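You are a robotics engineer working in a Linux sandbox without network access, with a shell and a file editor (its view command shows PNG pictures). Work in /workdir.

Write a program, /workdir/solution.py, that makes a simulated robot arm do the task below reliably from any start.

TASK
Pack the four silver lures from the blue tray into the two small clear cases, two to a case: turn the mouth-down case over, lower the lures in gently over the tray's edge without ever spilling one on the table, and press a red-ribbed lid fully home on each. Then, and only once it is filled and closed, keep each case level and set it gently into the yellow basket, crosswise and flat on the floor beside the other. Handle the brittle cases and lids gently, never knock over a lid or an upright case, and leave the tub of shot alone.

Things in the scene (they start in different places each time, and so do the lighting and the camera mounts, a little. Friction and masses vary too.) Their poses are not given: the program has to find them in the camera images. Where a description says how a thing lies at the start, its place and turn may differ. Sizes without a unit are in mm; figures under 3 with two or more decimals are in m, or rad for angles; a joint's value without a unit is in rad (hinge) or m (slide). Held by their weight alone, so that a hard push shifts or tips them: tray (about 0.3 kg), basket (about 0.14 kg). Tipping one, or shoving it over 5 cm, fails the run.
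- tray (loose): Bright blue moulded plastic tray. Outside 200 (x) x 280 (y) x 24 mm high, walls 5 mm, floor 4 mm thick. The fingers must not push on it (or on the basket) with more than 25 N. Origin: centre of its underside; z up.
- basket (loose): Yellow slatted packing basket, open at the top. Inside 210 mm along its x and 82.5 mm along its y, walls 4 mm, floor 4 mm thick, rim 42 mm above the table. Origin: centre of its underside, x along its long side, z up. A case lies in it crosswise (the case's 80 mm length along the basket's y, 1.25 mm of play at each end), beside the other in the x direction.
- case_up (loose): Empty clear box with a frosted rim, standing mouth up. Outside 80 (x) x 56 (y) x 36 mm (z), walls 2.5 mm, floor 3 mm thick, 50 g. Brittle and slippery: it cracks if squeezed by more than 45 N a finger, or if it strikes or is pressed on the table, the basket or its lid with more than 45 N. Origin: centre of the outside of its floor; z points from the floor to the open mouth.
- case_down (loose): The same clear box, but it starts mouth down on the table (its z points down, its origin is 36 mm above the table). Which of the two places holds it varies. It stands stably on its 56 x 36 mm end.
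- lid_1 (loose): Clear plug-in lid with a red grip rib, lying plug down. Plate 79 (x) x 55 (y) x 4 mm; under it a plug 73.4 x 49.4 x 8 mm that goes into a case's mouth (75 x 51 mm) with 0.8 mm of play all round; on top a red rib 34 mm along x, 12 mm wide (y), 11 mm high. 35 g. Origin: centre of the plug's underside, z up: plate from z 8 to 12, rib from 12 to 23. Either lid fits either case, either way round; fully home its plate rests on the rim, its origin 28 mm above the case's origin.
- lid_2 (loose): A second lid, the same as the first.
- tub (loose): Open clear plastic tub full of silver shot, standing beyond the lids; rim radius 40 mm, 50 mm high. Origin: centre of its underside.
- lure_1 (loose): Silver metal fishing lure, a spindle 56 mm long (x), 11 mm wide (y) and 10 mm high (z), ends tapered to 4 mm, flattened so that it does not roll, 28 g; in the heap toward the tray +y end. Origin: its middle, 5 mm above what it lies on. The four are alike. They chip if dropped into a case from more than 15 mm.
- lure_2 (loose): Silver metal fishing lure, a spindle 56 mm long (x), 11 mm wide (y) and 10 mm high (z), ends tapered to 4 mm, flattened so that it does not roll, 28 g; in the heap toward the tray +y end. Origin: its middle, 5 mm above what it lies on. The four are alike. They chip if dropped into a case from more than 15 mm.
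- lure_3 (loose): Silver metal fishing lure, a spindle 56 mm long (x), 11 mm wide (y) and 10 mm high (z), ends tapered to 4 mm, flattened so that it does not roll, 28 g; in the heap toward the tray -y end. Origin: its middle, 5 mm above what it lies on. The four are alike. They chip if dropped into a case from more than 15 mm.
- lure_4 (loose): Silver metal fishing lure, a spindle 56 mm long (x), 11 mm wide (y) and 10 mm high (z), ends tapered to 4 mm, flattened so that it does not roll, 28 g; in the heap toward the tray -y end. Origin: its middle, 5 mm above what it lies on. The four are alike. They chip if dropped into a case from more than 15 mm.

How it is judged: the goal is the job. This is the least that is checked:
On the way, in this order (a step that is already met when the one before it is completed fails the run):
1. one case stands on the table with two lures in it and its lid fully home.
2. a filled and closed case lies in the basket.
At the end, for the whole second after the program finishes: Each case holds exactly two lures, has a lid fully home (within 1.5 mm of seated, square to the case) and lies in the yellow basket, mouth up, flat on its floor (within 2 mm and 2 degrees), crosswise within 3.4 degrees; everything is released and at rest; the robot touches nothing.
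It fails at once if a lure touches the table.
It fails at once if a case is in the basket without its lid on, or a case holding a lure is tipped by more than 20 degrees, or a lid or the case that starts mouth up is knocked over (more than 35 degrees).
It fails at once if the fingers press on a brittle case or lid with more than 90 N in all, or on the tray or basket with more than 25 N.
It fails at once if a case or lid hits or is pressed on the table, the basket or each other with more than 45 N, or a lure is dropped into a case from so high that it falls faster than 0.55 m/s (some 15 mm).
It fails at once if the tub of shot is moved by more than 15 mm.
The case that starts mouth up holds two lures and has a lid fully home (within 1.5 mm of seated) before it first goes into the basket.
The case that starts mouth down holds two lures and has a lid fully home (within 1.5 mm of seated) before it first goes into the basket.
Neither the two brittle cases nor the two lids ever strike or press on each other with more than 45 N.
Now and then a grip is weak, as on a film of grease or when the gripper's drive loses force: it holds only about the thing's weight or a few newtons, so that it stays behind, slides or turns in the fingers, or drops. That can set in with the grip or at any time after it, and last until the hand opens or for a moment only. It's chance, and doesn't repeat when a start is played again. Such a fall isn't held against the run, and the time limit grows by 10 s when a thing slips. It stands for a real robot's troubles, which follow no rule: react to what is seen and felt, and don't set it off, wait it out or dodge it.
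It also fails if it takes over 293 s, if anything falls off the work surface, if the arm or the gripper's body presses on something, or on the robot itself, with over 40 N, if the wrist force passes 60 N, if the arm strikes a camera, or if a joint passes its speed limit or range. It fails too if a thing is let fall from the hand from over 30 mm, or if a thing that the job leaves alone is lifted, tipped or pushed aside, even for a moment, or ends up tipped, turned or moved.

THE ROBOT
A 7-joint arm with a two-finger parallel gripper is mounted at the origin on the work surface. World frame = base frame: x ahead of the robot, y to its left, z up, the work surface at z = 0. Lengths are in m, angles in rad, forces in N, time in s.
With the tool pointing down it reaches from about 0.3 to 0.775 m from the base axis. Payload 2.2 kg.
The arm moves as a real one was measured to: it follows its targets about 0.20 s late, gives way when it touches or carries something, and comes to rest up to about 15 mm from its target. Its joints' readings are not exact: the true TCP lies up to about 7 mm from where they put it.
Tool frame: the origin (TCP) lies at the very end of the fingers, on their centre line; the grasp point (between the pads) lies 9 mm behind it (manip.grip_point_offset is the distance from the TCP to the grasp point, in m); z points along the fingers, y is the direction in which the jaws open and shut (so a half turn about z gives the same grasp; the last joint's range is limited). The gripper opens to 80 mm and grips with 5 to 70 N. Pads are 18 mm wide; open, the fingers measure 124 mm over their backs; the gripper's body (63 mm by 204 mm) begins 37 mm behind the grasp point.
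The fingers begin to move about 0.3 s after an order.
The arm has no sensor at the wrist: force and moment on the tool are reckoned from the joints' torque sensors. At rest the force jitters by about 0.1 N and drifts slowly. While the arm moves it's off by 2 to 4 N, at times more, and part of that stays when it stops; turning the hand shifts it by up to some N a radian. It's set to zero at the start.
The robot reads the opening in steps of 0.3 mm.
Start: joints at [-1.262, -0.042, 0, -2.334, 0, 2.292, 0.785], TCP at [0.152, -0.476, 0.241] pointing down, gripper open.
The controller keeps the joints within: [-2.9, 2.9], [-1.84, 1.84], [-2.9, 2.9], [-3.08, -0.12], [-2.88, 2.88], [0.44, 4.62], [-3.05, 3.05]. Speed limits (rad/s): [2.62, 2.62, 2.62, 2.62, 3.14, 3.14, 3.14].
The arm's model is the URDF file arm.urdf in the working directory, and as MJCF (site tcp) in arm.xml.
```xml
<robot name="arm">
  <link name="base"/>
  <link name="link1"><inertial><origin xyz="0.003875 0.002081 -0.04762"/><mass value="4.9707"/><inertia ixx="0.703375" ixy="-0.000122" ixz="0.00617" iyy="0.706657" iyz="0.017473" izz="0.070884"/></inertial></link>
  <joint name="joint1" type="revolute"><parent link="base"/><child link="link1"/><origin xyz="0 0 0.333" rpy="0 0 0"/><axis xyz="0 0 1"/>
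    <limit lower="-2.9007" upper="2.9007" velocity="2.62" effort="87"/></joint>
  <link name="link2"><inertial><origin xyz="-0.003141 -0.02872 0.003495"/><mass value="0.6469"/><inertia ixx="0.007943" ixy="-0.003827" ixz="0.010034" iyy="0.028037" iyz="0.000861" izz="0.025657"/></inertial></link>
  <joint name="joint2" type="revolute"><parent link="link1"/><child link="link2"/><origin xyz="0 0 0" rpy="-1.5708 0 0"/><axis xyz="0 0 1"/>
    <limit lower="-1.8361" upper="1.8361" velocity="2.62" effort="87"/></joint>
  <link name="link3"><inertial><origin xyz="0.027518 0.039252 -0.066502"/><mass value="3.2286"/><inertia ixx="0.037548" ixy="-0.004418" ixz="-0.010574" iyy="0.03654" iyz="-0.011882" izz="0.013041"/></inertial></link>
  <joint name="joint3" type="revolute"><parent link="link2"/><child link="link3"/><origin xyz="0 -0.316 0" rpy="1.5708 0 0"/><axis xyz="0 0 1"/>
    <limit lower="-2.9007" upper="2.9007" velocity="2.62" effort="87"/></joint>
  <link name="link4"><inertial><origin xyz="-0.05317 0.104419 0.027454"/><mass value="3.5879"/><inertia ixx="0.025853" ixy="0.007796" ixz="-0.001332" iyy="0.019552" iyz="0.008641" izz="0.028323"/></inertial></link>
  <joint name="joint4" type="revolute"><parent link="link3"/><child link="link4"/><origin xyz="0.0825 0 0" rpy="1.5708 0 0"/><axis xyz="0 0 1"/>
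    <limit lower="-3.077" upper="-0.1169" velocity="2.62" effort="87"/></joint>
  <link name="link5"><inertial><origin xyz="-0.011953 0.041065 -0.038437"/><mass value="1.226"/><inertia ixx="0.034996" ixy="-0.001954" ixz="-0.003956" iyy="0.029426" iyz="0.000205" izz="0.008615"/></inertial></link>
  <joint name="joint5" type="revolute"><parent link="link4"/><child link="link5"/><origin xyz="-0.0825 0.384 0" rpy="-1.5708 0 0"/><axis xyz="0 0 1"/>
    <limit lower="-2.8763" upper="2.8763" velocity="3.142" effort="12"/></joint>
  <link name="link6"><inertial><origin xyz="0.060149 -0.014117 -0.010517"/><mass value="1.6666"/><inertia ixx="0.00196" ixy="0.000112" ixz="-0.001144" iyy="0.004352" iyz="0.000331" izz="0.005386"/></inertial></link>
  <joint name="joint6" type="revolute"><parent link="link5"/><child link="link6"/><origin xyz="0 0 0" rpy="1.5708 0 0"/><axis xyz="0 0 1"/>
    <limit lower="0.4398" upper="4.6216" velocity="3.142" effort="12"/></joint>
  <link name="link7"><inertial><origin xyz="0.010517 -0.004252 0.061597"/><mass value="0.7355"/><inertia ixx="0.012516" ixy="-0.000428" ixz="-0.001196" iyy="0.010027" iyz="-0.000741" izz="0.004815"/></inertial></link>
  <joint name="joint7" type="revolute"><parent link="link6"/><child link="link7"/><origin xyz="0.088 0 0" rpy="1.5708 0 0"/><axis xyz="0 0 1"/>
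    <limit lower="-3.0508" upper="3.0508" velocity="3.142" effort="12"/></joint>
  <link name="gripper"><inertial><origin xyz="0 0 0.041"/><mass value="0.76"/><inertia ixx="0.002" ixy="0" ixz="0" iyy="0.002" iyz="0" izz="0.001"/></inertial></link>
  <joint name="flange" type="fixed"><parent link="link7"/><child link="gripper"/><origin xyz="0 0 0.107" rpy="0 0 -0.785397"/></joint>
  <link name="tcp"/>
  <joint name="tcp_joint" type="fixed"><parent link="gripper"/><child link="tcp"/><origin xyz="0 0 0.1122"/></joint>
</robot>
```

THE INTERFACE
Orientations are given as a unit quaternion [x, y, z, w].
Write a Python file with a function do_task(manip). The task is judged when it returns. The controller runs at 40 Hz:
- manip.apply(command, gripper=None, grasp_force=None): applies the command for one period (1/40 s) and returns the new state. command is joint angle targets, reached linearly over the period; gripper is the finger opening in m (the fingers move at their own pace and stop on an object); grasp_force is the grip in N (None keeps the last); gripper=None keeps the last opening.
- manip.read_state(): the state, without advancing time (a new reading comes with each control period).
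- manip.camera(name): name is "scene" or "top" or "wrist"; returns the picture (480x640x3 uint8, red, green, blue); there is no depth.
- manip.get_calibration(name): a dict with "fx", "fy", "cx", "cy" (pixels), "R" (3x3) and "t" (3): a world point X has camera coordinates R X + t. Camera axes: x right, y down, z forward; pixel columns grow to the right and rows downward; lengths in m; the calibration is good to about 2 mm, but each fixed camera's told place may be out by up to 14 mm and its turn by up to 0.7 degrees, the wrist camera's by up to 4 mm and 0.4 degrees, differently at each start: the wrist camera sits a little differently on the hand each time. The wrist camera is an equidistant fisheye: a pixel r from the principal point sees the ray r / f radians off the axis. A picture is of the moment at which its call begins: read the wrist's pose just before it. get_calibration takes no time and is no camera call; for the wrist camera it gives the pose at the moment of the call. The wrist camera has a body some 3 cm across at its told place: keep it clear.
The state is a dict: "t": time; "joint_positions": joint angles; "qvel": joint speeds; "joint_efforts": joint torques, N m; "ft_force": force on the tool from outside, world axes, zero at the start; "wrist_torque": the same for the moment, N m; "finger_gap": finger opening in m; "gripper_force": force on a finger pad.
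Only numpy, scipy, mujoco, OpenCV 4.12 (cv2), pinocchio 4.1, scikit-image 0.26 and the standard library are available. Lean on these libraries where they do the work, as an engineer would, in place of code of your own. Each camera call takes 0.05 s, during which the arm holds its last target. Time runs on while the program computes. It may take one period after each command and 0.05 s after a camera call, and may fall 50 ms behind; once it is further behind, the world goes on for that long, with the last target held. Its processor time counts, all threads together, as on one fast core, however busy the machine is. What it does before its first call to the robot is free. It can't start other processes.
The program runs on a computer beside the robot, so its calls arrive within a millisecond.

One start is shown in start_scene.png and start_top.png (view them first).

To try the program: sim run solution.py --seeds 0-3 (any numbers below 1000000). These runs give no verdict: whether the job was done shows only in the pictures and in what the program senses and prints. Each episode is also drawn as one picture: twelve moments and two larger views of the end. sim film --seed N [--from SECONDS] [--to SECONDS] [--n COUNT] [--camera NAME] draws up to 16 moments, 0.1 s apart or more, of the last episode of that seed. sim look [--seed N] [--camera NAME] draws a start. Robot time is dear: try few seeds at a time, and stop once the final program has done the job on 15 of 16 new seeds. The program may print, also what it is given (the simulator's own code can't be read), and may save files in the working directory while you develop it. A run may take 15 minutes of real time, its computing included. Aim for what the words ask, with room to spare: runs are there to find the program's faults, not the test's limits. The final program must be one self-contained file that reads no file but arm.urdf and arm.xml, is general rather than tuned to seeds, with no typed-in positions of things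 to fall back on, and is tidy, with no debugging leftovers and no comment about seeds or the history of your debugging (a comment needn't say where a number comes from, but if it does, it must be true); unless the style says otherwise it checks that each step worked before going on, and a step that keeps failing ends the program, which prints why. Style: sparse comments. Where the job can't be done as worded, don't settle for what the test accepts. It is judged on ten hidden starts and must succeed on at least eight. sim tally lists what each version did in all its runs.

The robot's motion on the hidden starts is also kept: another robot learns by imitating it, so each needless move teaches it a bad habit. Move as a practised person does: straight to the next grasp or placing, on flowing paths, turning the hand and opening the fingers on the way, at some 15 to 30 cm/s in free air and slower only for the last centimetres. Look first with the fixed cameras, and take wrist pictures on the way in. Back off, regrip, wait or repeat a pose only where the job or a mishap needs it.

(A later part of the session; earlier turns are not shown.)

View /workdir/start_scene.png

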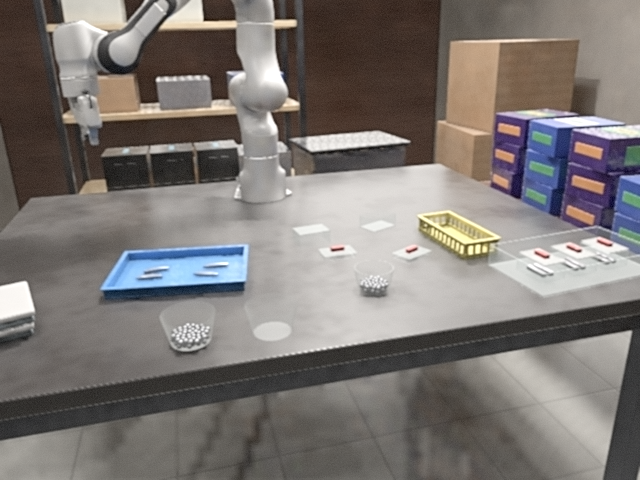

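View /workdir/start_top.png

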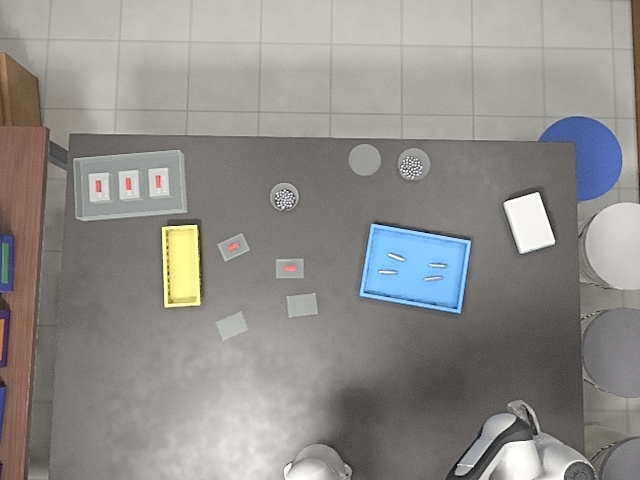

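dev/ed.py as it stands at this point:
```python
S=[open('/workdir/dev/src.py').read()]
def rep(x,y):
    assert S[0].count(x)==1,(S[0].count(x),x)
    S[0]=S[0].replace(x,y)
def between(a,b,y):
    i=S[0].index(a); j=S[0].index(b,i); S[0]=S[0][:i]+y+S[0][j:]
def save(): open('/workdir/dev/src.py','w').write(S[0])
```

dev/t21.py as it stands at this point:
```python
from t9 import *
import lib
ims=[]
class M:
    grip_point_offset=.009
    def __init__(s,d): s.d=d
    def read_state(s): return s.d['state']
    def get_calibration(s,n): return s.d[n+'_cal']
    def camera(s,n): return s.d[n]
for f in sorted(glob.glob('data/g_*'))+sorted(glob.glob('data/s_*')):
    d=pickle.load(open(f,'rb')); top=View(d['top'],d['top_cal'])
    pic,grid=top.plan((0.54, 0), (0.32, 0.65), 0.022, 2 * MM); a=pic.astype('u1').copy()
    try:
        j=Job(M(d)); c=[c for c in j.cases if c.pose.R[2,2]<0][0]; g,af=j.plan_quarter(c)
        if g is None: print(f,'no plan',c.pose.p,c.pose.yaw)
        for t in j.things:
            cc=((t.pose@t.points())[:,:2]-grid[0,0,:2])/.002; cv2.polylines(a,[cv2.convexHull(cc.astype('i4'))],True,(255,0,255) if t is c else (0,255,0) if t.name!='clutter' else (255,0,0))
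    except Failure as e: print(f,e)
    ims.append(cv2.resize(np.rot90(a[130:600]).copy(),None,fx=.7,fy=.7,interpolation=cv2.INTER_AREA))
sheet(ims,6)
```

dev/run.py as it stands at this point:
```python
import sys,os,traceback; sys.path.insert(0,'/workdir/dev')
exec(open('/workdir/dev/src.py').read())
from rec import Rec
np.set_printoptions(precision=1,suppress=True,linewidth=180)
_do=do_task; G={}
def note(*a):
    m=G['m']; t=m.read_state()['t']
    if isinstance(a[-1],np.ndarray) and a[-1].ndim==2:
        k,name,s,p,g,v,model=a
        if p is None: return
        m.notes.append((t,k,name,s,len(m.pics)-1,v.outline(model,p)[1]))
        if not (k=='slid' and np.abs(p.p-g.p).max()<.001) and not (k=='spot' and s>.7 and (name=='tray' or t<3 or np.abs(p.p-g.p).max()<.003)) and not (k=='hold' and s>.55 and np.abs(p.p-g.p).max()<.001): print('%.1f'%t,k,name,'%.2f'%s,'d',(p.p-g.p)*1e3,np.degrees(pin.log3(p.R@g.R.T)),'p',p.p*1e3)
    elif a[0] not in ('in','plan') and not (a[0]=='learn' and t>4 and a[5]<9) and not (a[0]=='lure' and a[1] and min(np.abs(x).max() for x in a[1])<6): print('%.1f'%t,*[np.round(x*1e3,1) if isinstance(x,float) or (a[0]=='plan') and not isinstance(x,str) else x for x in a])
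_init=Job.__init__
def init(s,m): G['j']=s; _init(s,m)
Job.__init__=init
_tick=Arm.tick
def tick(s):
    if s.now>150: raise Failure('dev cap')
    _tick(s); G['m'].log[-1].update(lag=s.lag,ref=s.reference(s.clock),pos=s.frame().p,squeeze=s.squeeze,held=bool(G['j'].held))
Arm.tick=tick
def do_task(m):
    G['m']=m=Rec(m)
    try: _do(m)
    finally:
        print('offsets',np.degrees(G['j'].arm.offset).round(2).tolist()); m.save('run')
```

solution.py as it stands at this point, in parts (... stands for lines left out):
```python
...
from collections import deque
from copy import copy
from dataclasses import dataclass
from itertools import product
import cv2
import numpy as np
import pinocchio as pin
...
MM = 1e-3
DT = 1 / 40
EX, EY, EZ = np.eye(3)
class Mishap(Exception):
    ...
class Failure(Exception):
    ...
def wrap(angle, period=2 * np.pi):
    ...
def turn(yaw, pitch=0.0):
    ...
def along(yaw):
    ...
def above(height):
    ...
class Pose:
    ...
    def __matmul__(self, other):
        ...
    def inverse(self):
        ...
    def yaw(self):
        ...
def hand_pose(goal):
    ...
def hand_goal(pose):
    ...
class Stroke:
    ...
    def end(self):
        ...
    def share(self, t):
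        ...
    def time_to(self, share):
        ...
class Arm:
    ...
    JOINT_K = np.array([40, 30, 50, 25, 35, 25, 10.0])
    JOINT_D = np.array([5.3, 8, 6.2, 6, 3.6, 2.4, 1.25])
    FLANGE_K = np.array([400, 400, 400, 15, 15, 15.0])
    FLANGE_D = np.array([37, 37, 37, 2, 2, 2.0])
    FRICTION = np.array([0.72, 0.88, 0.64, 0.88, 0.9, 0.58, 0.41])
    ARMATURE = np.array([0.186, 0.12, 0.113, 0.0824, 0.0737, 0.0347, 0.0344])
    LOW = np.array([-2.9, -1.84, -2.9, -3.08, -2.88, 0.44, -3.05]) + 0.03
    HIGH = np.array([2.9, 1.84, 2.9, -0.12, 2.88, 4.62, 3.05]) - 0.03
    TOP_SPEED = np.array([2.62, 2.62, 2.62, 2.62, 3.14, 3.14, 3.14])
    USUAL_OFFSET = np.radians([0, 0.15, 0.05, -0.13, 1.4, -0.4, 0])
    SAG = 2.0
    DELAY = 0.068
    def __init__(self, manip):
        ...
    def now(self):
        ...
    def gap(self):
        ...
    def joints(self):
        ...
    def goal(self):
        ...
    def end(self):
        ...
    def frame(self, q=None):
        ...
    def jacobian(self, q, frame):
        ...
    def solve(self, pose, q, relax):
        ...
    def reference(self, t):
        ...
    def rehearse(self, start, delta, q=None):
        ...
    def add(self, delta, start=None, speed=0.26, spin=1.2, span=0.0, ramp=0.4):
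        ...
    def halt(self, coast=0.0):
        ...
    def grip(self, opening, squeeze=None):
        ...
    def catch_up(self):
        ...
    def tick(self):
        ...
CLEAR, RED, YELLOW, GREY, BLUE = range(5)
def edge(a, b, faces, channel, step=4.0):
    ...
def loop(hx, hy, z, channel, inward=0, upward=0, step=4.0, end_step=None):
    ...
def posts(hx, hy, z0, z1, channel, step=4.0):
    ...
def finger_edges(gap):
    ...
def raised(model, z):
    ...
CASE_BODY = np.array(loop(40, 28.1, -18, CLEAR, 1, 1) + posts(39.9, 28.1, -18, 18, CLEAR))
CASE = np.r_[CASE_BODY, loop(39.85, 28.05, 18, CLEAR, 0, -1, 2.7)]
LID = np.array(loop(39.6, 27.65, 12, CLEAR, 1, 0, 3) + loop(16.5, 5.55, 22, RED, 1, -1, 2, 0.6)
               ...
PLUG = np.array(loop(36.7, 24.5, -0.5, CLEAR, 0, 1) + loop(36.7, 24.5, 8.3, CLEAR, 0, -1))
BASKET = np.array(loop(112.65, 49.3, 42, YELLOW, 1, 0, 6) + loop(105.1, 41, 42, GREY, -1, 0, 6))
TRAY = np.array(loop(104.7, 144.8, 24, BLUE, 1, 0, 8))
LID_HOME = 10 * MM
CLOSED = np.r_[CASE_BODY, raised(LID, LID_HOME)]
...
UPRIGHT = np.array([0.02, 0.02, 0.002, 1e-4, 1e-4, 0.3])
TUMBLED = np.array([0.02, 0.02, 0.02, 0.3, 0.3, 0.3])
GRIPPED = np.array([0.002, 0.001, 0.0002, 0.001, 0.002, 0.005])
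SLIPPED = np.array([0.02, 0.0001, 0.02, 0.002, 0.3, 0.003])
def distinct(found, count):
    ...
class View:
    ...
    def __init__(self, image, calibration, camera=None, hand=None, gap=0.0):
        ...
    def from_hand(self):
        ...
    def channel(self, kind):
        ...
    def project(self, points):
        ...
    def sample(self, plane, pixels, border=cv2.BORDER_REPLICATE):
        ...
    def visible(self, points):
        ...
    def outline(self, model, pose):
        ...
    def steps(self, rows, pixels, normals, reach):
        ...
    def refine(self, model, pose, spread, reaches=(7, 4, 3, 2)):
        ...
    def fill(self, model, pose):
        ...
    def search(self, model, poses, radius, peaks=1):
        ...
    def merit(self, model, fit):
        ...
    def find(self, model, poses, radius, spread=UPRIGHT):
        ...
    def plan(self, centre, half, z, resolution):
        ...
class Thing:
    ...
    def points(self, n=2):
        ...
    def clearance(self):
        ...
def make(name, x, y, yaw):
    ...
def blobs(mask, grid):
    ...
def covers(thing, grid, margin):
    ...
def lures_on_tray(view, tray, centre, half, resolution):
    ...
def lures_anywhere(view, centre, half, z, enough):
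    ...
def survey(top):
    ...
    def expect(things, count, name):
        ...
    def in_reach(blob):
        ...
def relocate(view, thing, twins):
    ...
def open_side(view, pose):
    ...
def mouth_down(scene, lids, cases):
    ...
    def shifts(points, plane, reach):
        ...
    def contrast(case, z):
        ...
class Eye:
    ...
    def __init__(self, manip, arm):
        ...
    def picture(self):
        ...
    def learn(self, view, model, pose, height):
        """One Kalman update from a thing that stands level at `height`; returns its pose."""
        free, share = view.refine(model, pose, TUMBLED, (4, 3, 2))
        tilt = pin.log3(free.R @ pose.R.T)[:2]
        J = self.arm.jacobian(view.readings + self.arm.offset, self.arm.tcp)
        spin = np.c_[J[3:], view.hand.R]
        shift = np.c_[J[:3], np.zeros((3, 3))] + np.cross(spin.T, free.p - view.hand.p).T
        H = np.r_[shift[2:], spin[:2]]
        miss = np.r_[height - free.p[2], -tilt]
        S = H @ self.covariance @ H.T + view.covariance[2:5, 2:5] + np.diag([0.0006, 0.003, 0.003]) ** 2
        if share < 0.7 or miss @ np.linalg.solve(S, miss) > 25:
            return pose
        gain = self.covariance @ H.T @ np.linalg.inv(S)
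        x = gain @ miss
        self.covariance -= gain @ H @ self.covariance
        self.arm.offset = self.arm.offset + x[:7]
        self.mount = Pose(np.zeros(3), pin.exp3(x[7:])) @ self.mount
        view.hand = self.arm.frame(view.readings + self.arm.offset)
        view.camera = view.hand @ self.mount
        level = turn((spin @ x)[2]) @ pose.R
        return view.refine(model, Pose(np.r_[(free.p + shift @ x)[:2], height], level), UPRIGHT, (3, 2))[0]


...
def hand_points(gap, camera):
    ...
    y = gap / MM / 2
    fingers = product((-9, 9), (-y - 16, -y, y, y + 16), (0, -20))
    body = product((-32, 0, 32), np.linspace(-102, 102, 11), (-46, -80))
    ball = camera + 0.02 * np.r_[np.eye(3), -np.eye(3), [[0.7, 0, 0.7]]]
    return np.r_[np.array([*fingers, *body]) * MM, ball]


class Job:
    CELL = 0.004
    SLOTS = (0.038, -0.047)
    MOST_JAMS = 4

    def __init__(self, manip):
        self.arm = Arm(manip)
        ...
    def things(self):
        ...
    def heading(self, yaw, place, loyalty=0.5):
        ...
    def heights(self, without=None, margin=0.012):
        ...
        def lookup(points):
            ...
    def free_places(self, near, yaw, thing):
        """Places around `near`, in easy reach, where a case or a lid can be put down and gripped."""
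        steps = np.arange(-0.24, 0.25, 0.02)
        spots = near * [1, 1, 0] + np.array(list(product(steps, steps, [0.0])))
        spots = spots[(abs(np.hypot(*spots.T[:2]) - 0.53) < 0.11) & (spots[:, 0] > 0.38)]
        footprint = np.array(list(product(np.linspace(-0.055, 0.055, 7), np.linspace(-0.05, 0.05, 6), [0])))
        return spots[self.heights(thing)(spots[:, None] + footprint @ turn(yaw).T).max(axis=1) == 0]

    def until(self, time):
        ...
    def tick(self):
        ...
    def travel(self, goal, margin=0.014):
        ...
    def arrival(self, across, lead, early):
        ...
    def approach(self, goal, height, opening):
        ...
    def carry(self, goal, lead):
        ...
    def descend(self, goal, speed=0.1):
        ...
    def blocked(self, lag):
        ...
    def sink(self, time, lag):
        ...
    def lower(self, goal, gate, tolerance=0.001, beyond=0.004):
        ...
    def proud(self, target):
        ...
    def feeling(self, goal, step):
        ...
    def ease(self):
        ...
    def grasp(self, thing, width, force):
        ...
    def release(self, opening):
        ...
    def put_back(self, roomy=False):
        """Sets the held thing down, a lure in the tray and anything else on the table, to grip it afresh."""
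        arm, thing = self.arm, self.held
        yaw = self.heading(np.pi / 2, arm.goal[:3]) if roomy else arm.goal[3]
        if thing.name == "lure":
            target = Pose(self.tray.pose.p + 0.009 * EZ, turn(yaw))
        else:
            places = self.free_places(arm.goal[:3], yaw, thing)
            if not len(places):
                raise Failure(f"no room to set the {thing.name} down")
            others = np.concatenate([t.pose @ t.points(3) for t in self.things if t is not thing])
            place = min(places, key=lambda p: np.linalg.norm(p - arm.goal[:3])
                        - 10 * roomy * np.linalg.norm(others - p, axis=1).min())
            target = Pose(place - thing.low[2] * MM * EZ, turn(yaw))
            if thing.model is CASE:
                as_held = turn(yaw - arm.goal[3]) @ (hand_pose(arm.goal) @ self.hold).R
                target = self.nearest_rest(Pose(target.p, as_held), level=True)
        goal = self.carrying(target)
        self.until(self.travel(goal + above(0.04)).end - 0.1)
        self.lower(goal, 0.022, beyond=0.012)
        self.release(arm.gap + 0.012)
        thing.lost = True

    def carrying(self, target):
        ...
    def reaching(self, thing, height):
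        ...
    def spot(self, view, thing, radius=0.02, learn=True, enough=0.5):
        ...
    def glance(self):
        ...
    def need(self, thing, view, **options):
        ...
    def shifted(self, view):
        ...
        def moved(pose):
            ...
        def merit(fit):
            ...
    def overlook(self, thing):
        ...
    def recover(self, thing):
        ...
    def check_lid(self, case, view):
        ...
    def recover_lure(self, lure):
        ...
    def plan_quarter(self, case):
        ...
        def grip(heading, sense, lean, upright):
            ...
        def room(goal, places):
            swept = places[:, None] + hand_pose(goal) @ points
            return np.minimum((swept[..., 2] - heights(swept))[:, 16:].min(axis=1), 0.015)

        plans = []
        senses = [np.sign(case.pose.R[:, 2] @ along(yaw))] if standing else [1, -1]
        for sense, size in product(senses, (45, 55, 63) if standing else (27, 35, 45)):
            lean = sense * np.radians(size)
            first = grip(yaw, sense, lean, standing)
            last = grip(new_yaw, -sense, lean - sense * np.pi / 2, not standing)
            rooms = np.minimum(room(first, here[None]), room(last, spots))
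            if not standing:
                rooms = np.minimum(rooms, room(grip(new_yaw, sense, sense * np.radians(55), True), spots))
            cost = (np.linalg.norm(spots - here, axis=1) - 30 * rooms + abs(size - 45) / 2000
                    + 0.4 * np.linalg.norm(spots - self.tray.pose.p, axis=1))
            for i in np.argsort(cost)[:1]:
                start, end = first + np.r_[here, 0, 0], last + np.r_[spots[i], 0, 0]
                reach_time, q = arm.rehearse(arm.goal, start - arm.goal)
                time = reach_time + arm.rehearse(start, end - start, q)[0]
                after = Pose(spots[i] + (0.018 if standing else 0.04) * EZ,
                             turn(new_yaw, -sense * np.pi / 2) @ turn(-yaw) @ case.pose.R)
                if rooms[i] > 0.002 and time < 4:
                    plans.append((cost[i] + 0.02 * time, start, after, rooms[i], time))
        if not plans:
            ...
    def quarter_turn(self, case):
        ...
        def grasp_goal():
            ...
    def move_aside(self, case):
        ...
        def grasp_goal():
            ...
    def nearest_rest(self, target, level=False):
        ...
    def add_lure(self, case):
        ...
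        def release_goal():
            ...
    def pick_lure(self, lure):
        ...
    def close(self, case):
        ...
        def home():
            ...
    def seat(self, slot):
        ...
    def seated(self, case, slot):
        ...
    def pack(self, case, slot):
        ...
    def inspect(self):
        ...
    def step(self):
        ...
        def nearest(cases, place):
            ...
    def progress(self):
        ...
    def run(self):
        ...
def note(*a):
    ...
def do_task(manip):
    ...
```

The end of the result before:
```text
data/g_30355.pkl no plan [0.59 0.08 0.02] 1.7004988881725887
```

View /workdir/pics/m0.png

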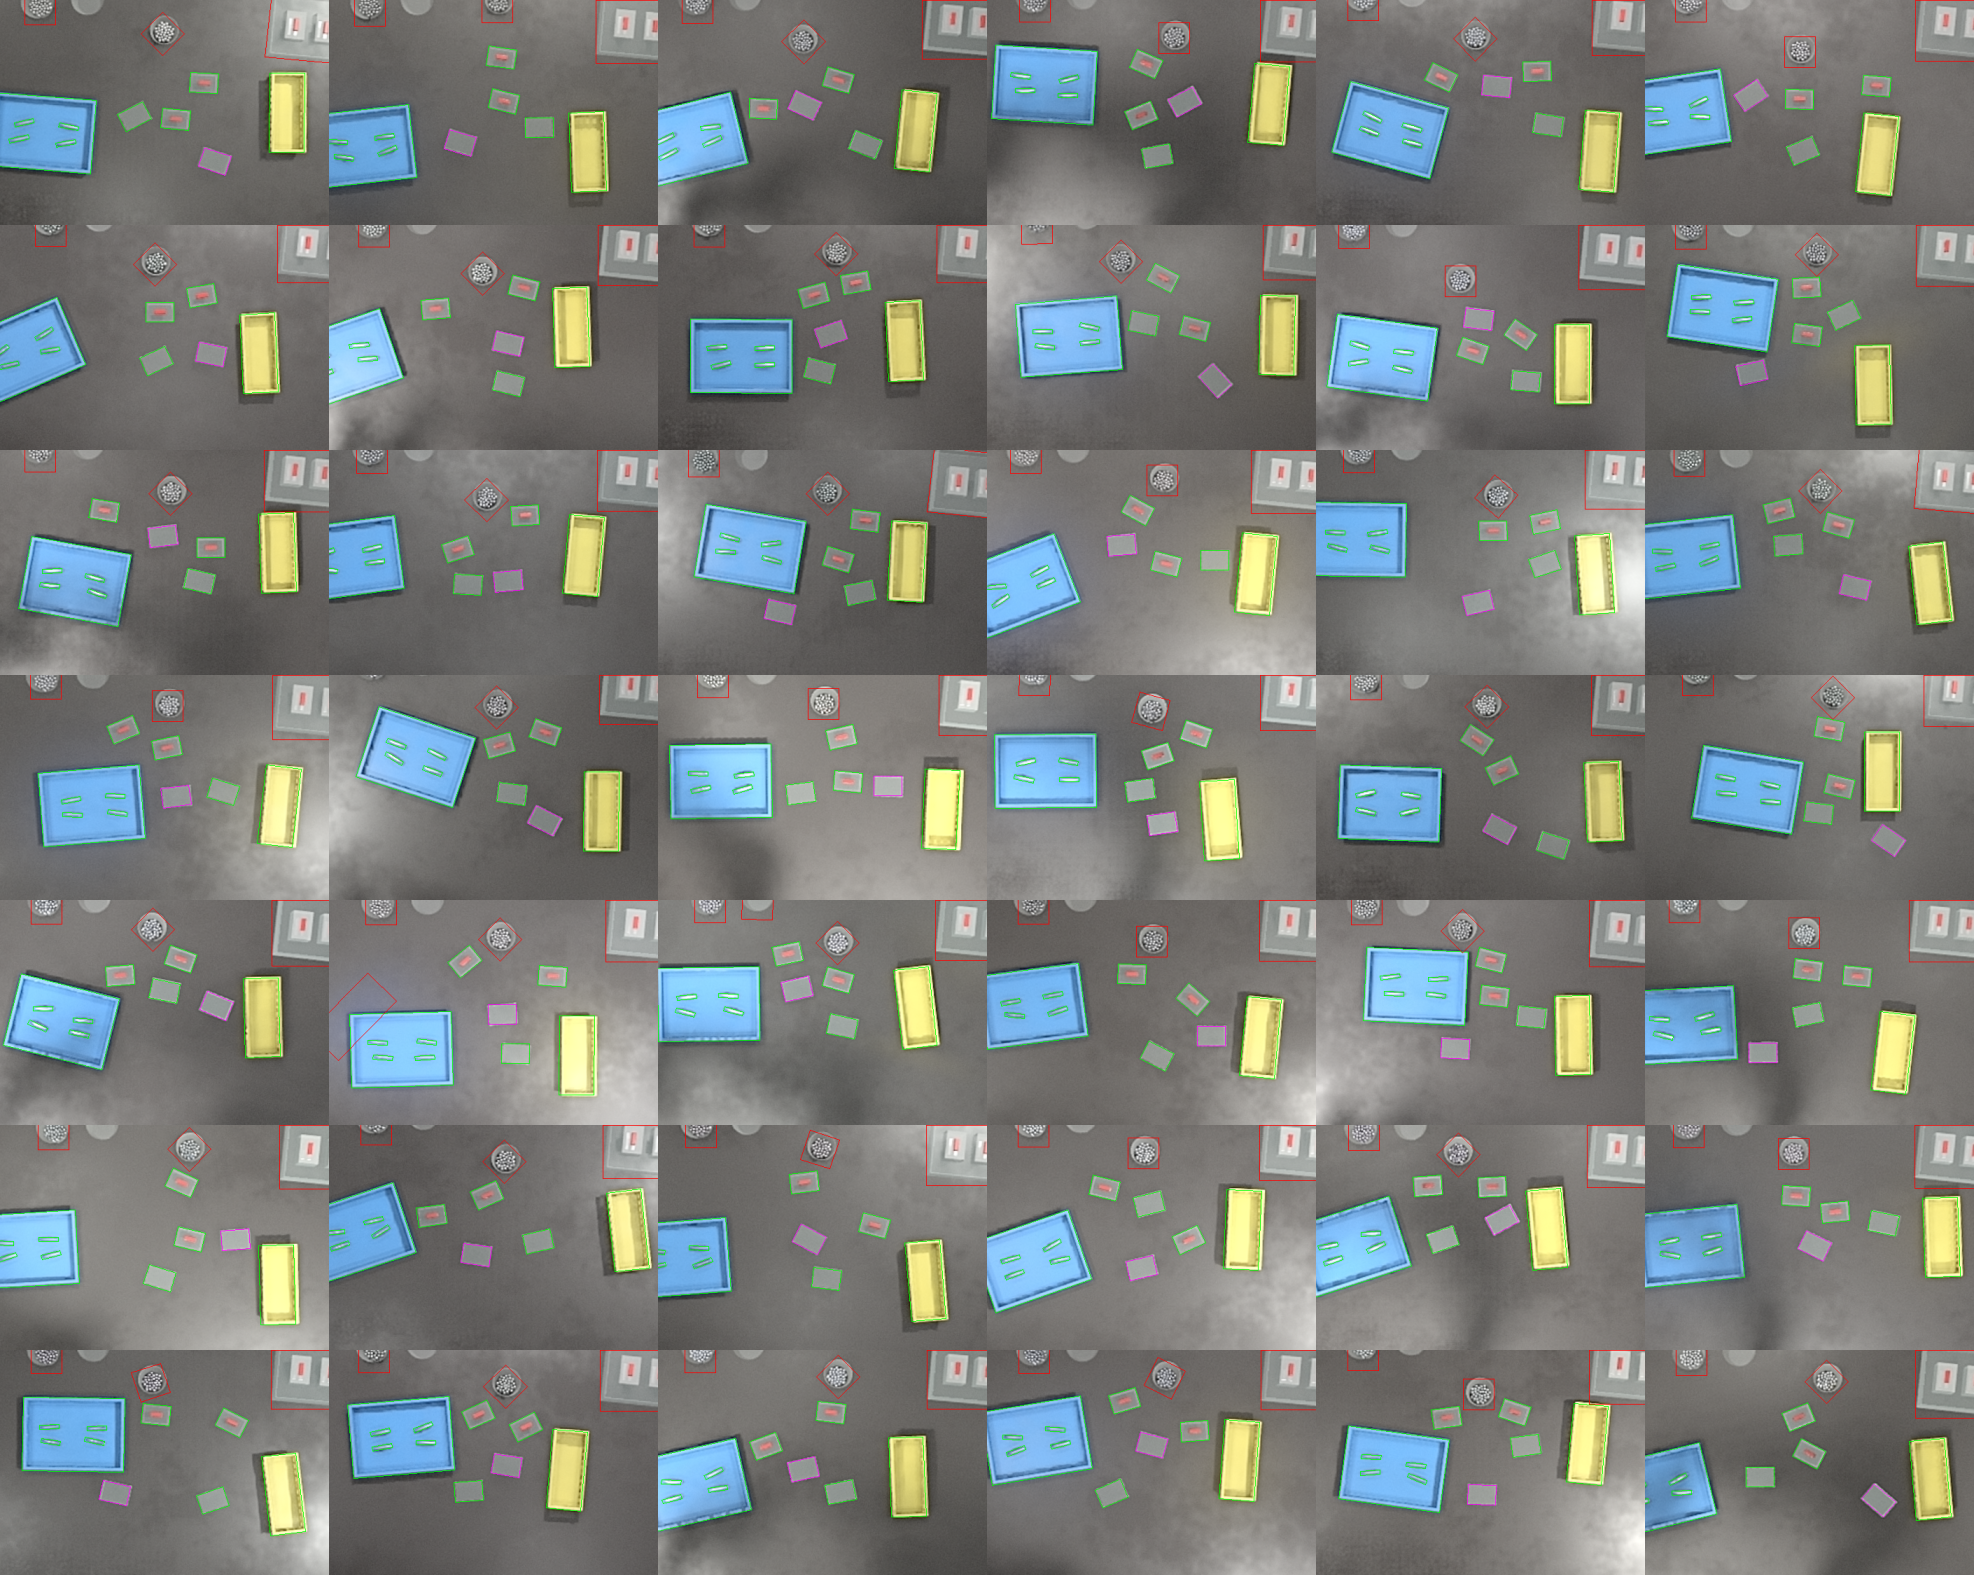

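```bash
cd /workdir/dev; python3 - <<'E'
from ed import *
rep("solid(free & (tint > 4), 17)","solid(free & (tint > 4) & (b - g < 5), 17)")
save()
E
python3 t21.py; cd ..; sim run dev/run.py --seeds 109,30 | cut -c1-170 | head -90
```

```text
data/g_30355.pkl no plan [0.59 0.08 0.02] 1.7004988881725887
seed 109: ran (5.79 s, 0.17 s of it while the program computed)
  peaks (forces smoothed over 0.04 s; joint_speed as a share of its limit): {'wrist_N': 3.03, 'joint_speed': 0.26}
  printed:
    3.3 spot case 0.98 d [ 7.5 23.5  1.8] [-0.  -0.  -0.7] p [600.5  98.6  19.8]
    3.3 learn case [ 0.   0.  -1.9  0.1  7.3] 3.0 12.0 1 978.5
    Stopped: no room to set the case down
    offsets [0.0, 0.24, 0.03, -0.19, 1.45, -0.62, -0.0]
    saved /workdir/data/run_30355.pkl
seed 30: ran (77.08 s, 1.26 s of it while the program computed)
  peaks (forces smoothed over 0.04 s; joint_speed as a share of its limit): {'wrist_N': 8.34, 'joint_speed': 0.73}
  printed:
    3.0 spot case 0.69 d [15.1  6.8 -0.4] [ 0.  -0.   0.4] p [471.   48.4  17.6]
    3.0 learn case [ 0.   0.   0.3 -5.9  2.3] 3.0 12.0 0 683.3
    3.3 spot case 0.65 d [-0.6 -1.1 -0.7] [ 0.  -0.  -0.8] p [470.5  46.8  17.3]
    3.3 learn case [ 0.6  1.   0.5 -3.3 -0.1] 3.3 11.4 1 652.3
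    4.8 hold case 0.09 d [ 0.8 -0.2  0. ] [ 0. -0. -0.] p [-15.3  -0.2   6.6]
    4.9 slid case 0.29 d [29.2 -0.  -4. ] [-0. 97. -0.] p [13.  -0.   2.6]
    4.9 s: cannot tell how the case sits in the fingers
    9.8 recover case 0.92 d [ -1.4   3.1 -10.8] [-170.4  -57.5   -0.4] p [466.3  61.4  18.4]
    9.8 mouth [ 76.7  18.4 205.9] [3.3 4.4]
    15.6 set 0.5
    17.6 spot case 0.69 d [ 0.8 -2.9  0. ] [-0.  -0.   0.5] p [469.3  56.2  40. ]
    20.5 slid case 0.86 d [-1.3  0.2 -1.1] [-0.  -1.3 -0. ] p [-17.7  -0.    6.2]
    21.5 set 2.4
    27.0 spot case 0.82 d [ 2.3  5.5 -1.1] [0.  0.  0.7] p [489.8 198.8  16.9]
    41.9 spot case 0.70 d [ 1.6 -1.5 -4.6] [-0.   0.   0.1] p [472.1  34.5  13.4]
    41.9 learn case [  0.    0.    2.9  11.3 -36.3] 7.7 2.1 17 791.9
    51.9 spot lid 0.94 d [-0.2 -3.4  1.2] [0. 0. 0.] p [610.7 -49.2   1.2]
    54.2 spot case 0.67 d [-0.6  0.5 -0. ] [-0.  -0.  -0.9] p [470.5  35.6  18.9]
    55.6 proud -0.5 -0.3 [-1.   0.  -1.8]
    61.3 proud -0.4 -0.2 [-0.6 -0.2 -1.9]
    64.8 spot basket 0.78 d [ 0.5  4.5 -0.1] [ 0.  -0.  -0.2] p [474.8 375.1  -0.1]
    66.9 proud 0.5 0.6 [-0.3 -0.4 -1.6]
    74.3 proud 0.3 0.6 [-0.4 -0.4 -1.7]
    75.7 final case 0.76 d [ 1.2  0.2 -0.4] [-0.1  0.1 -0.5] p [428.8 380.5  22.3]
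    75.7 final case 0.86 d [ 1.3  1.1 -0.1] [-0.1  0.1 -0.7] p [513.9 373.1  22.4]
    offsets [0.0, 0.18, 0.09, -0.11, 1.09, -0.33, -0.0]
    saved /workdir/data/run_23978.pkl
seed 30 drawn, picture: /workdir/pics/film_82_30.png
seed 109 drawn, picture: /workdir/pics/film_82_109.png
2 run
```

```bash
cd /workdir/dev; python3 - <<'E'
from ed import *
rep("spots = spots[(abs(np.hypot(*spots.T[:2]) - 0.53) < 0.11) & (spots[:, 0] > 0.38)]","spots = spots[(abs(np.hypot(*spots.T[:2]) - 0.51) < 0.15) & (spots[:, 0] > 0.3)]")
rep("footprint = np.array(list(product(np.linspace(-0.055, 0.055, 7), np.linspace(-0.05, 0.05, 6), [0])))","footprint = np.array(list(product(np.linspace(-0.05, 0.05, 7), np.linspace(-0.048, 0.048, 6), [0])))")
rep("""                    + 0.4 * np.linalg.norm(spots - self.tray.pose.p, axis=1))
            for i in np.argsort(cost)[:1]:
""","""                    + 0.4 * np.linalg.norm(spots - self.tray.pose.p, axis=1) + 2 * awkward(spots))
            for i in [i for i in np.argsort(cost) if rooms[i] > 0.002][:4]:
""")
rep("""                if rooms[i] > 0.002 and time < 4:
                    plans.append((cost[i] + 0.02 * time, start, after))
""","""                if time < 4:
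                    plans.append((cost[i] + 0.02 * time, start, after))
                    break
""")
rep("""key=lambda p: np.linalg.norm(p - arm.goal[:3])
""","""key=lambda p: np.linalg.norm(p - arm.goal[:3]) + 10 * awkward(p)
""")
rep("""class Job:""","""def awkward(places):
    \"\"\"How far places lie outside the ring in which the hand leans freely.\"\"\"
    return np.maximum(0, abs(np.linalg.norm(places, axis=-1) - 0.53) - 0.11)


class Job:""")
rep("""miss @ np.linalg.solve(S, miss) > 25:
            return pose
""","""miss @ np.linalg.solve(S, miss) > 15:
            level = Pose(np.r_[pose.p[:2], height], pose.R)
            return view.refine(thing.model, level, UPRIGHT * [1, 1, 0.2, 1, 1, 1], (5, 3, 2))[0]
""")
save()
E
cat > t22.py <<'E'
exec(open('t21.py').read().split('for f in')[0])
for f in sorted(glob.glob('data/g_*'))+sorted(glob.glob('data/s_*')):
    d=pickle.load(open(f,'rb')); j=Job(M(d)); c=[c for c in j.cases if c.pose.R[2,2]<0][0]; out=[np.round(c.pose.p[:2]*1e3)]
    for k in range(2):
        t0=time.process_time(); g,af=j.plan_quarter(c); dt=time.process_time()-t0
        if g is None: out.append('NONE'); break
        h=hand_goal(c.pose@g); h[3]=j.heading(h[3],h); q=j.arm.rehearse(j.arm.goal,h-j.arm.goal)[1]; e=hand_goal(af@g); e[3]=j.heading(e[3],e); tt,q=j.arm.rehearse(h,e-h,q)
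        j.arm.base=e; j.arm.q=q; c.pose=af; out+=[np.round(af.p[:2]*1e3),round(float(tt),1),int(dt*1e3)]
    print(f[5:12],*out)
E
python3 t22.py
```

```text
g_1045. [401. 223.] [401. 223.] 0.7 49 [401. 223.] 0.6 23
g_11065 [453. -15.] [453. -15.] 0.9 36 [453. -15.] 0.8 19
g_12025 [561.  29.] [541.  29.] 0.7 34 [541.  49.] 0.7 29
g_12301 [570. 175.] [570. 175.] 0.7 41 [570. 175.] 0.5 15
g_16039 [615. 126.] [575.  86.] 0.6 14 [555. 106.] 0.5 14
g_20450 [589. -88.] [489. -68.] 0.8 13 [529. -68.] 0.9 14
g_21922 [492. 213.] [412. 173.] 0.8 16 [412. 173.] 0.9 14
g_23063 [522. 122.] [522. 102.] 0.7 19 [562. 102.] 0.6 15
g_23820 [550. 104.] [550. 104.] 0.7 13 [550.  64.] 0.6 15
g_26909 [416. 262.] [416. 262.] 0.9 25 [416. 242.] 0.8 18
g_30355 [593.  75.] [393.  15.] 0.8 13 [393.  35.] 0.9 18
g_30874 [440. -85.] [420. -85.] 1.0 31 [420. -85.] 0.8 17
g_3095. [615.  76.] [535.  56.] 0.6 19 [435.  56.] 0.9 17
g_3562. [487. 122.] [487. 122.] 0.7 17 [487. 142.] 0.6 16
g_35651 [399. -42.] [399. -82.] 1.2 34 [ 359. -142.] 1.2 18
g_3620. [590.  -6.] [590. -46.] 0.6 33 [590. -46.] 0.5 18
g_38703 [425.  73.] [425.  73.] 0.9 39 [425.  73.] 0.7 18
g_39287 [469. 210.] [469. 210.] 0.6 35 [469. 210.] 0.6 19
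g_39999 [515. 114.] [495.  94.] 0.8 25 [475.  94.] 0.9 17
g_40307 [445. 226.] [425. 206.] 0.9 11 [425. 206.] 0.9 29
g_42174 [544. 267.] [444. 207.] 0.7 25 [444. 187.] 0.9 30
g_48544 [437. 110.] [437.  70.] 1.1 20 [437.  50.] 1.0 28
g_49046 [420. 135.] [420. 115.] 0.9 48 [420. 115.] 0.8 27
g_49373 [389. 305.] [389. 305.] 0.6 33 [329. 285.] 0.6 27
g_49649 [559. 228.] [519. 168.] 0.7 35 [479. 148.] 0.8 27
g_52303 [534. 105.] [534. 105.] 0.7 32 [574.  85.] 0.7 24
g_54967 [607.   7.] [607.   7.] 0.6 36 [607. -13.] 0.6 18
g_61380 [473. 251.] [533.  71.] 0.8 26 [553.  -9.] 0.6 29
g_8898. [437.   8.] [437.   8.] 0.9 39 [437. 128.] 0.6 19
g_9210. [425. -53.] [425. -53.] 0.9 35 [425. -33.] 0.8 21
s_17992 [534. 283.] [594. 283.] 0.7 28 [574.  43.] 0.4 14
s_17992 [490.  31.] [490.  31.] 0.7 43 [490.  31.] 0.6 24
s_17992 [535.  42.] [555.  42.] 0.9 22 [555.   2.] 0.9 23
s_17992 [453.  52.] [453.  52.] 0.8 32 [453.  52.] 0.7 21
s_17992 [590. 141.] [590.  81.] 0.8 27 [450.  41.] 0.7 17
s_17992 [516.  95.] [516.  95.] 0.7 53 [496. 115.] 0.6 34
s_17992 [453. -61.] [433. -61.] 1.0 32 [433. -61.] 0.9 16
s_17992 [532. 118.] [552.  78.] 0.7 11 [552.  78.] 0.7 16
s_17992 [520.  25.] [540.  45.] 0.9 18 [500. -15.] 0.8 15
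s_17992 [591.  80.] [591.  80.] 0.5 24 [531. 120.] 0.5 16
s_17992 [448.  84.] [448.  84.] 0.8 33 [448.  84.] 0.7 17
s_17992 [432. 278.] [432. 278.] 0.7 28 [432. 238.] 0.7 18
```

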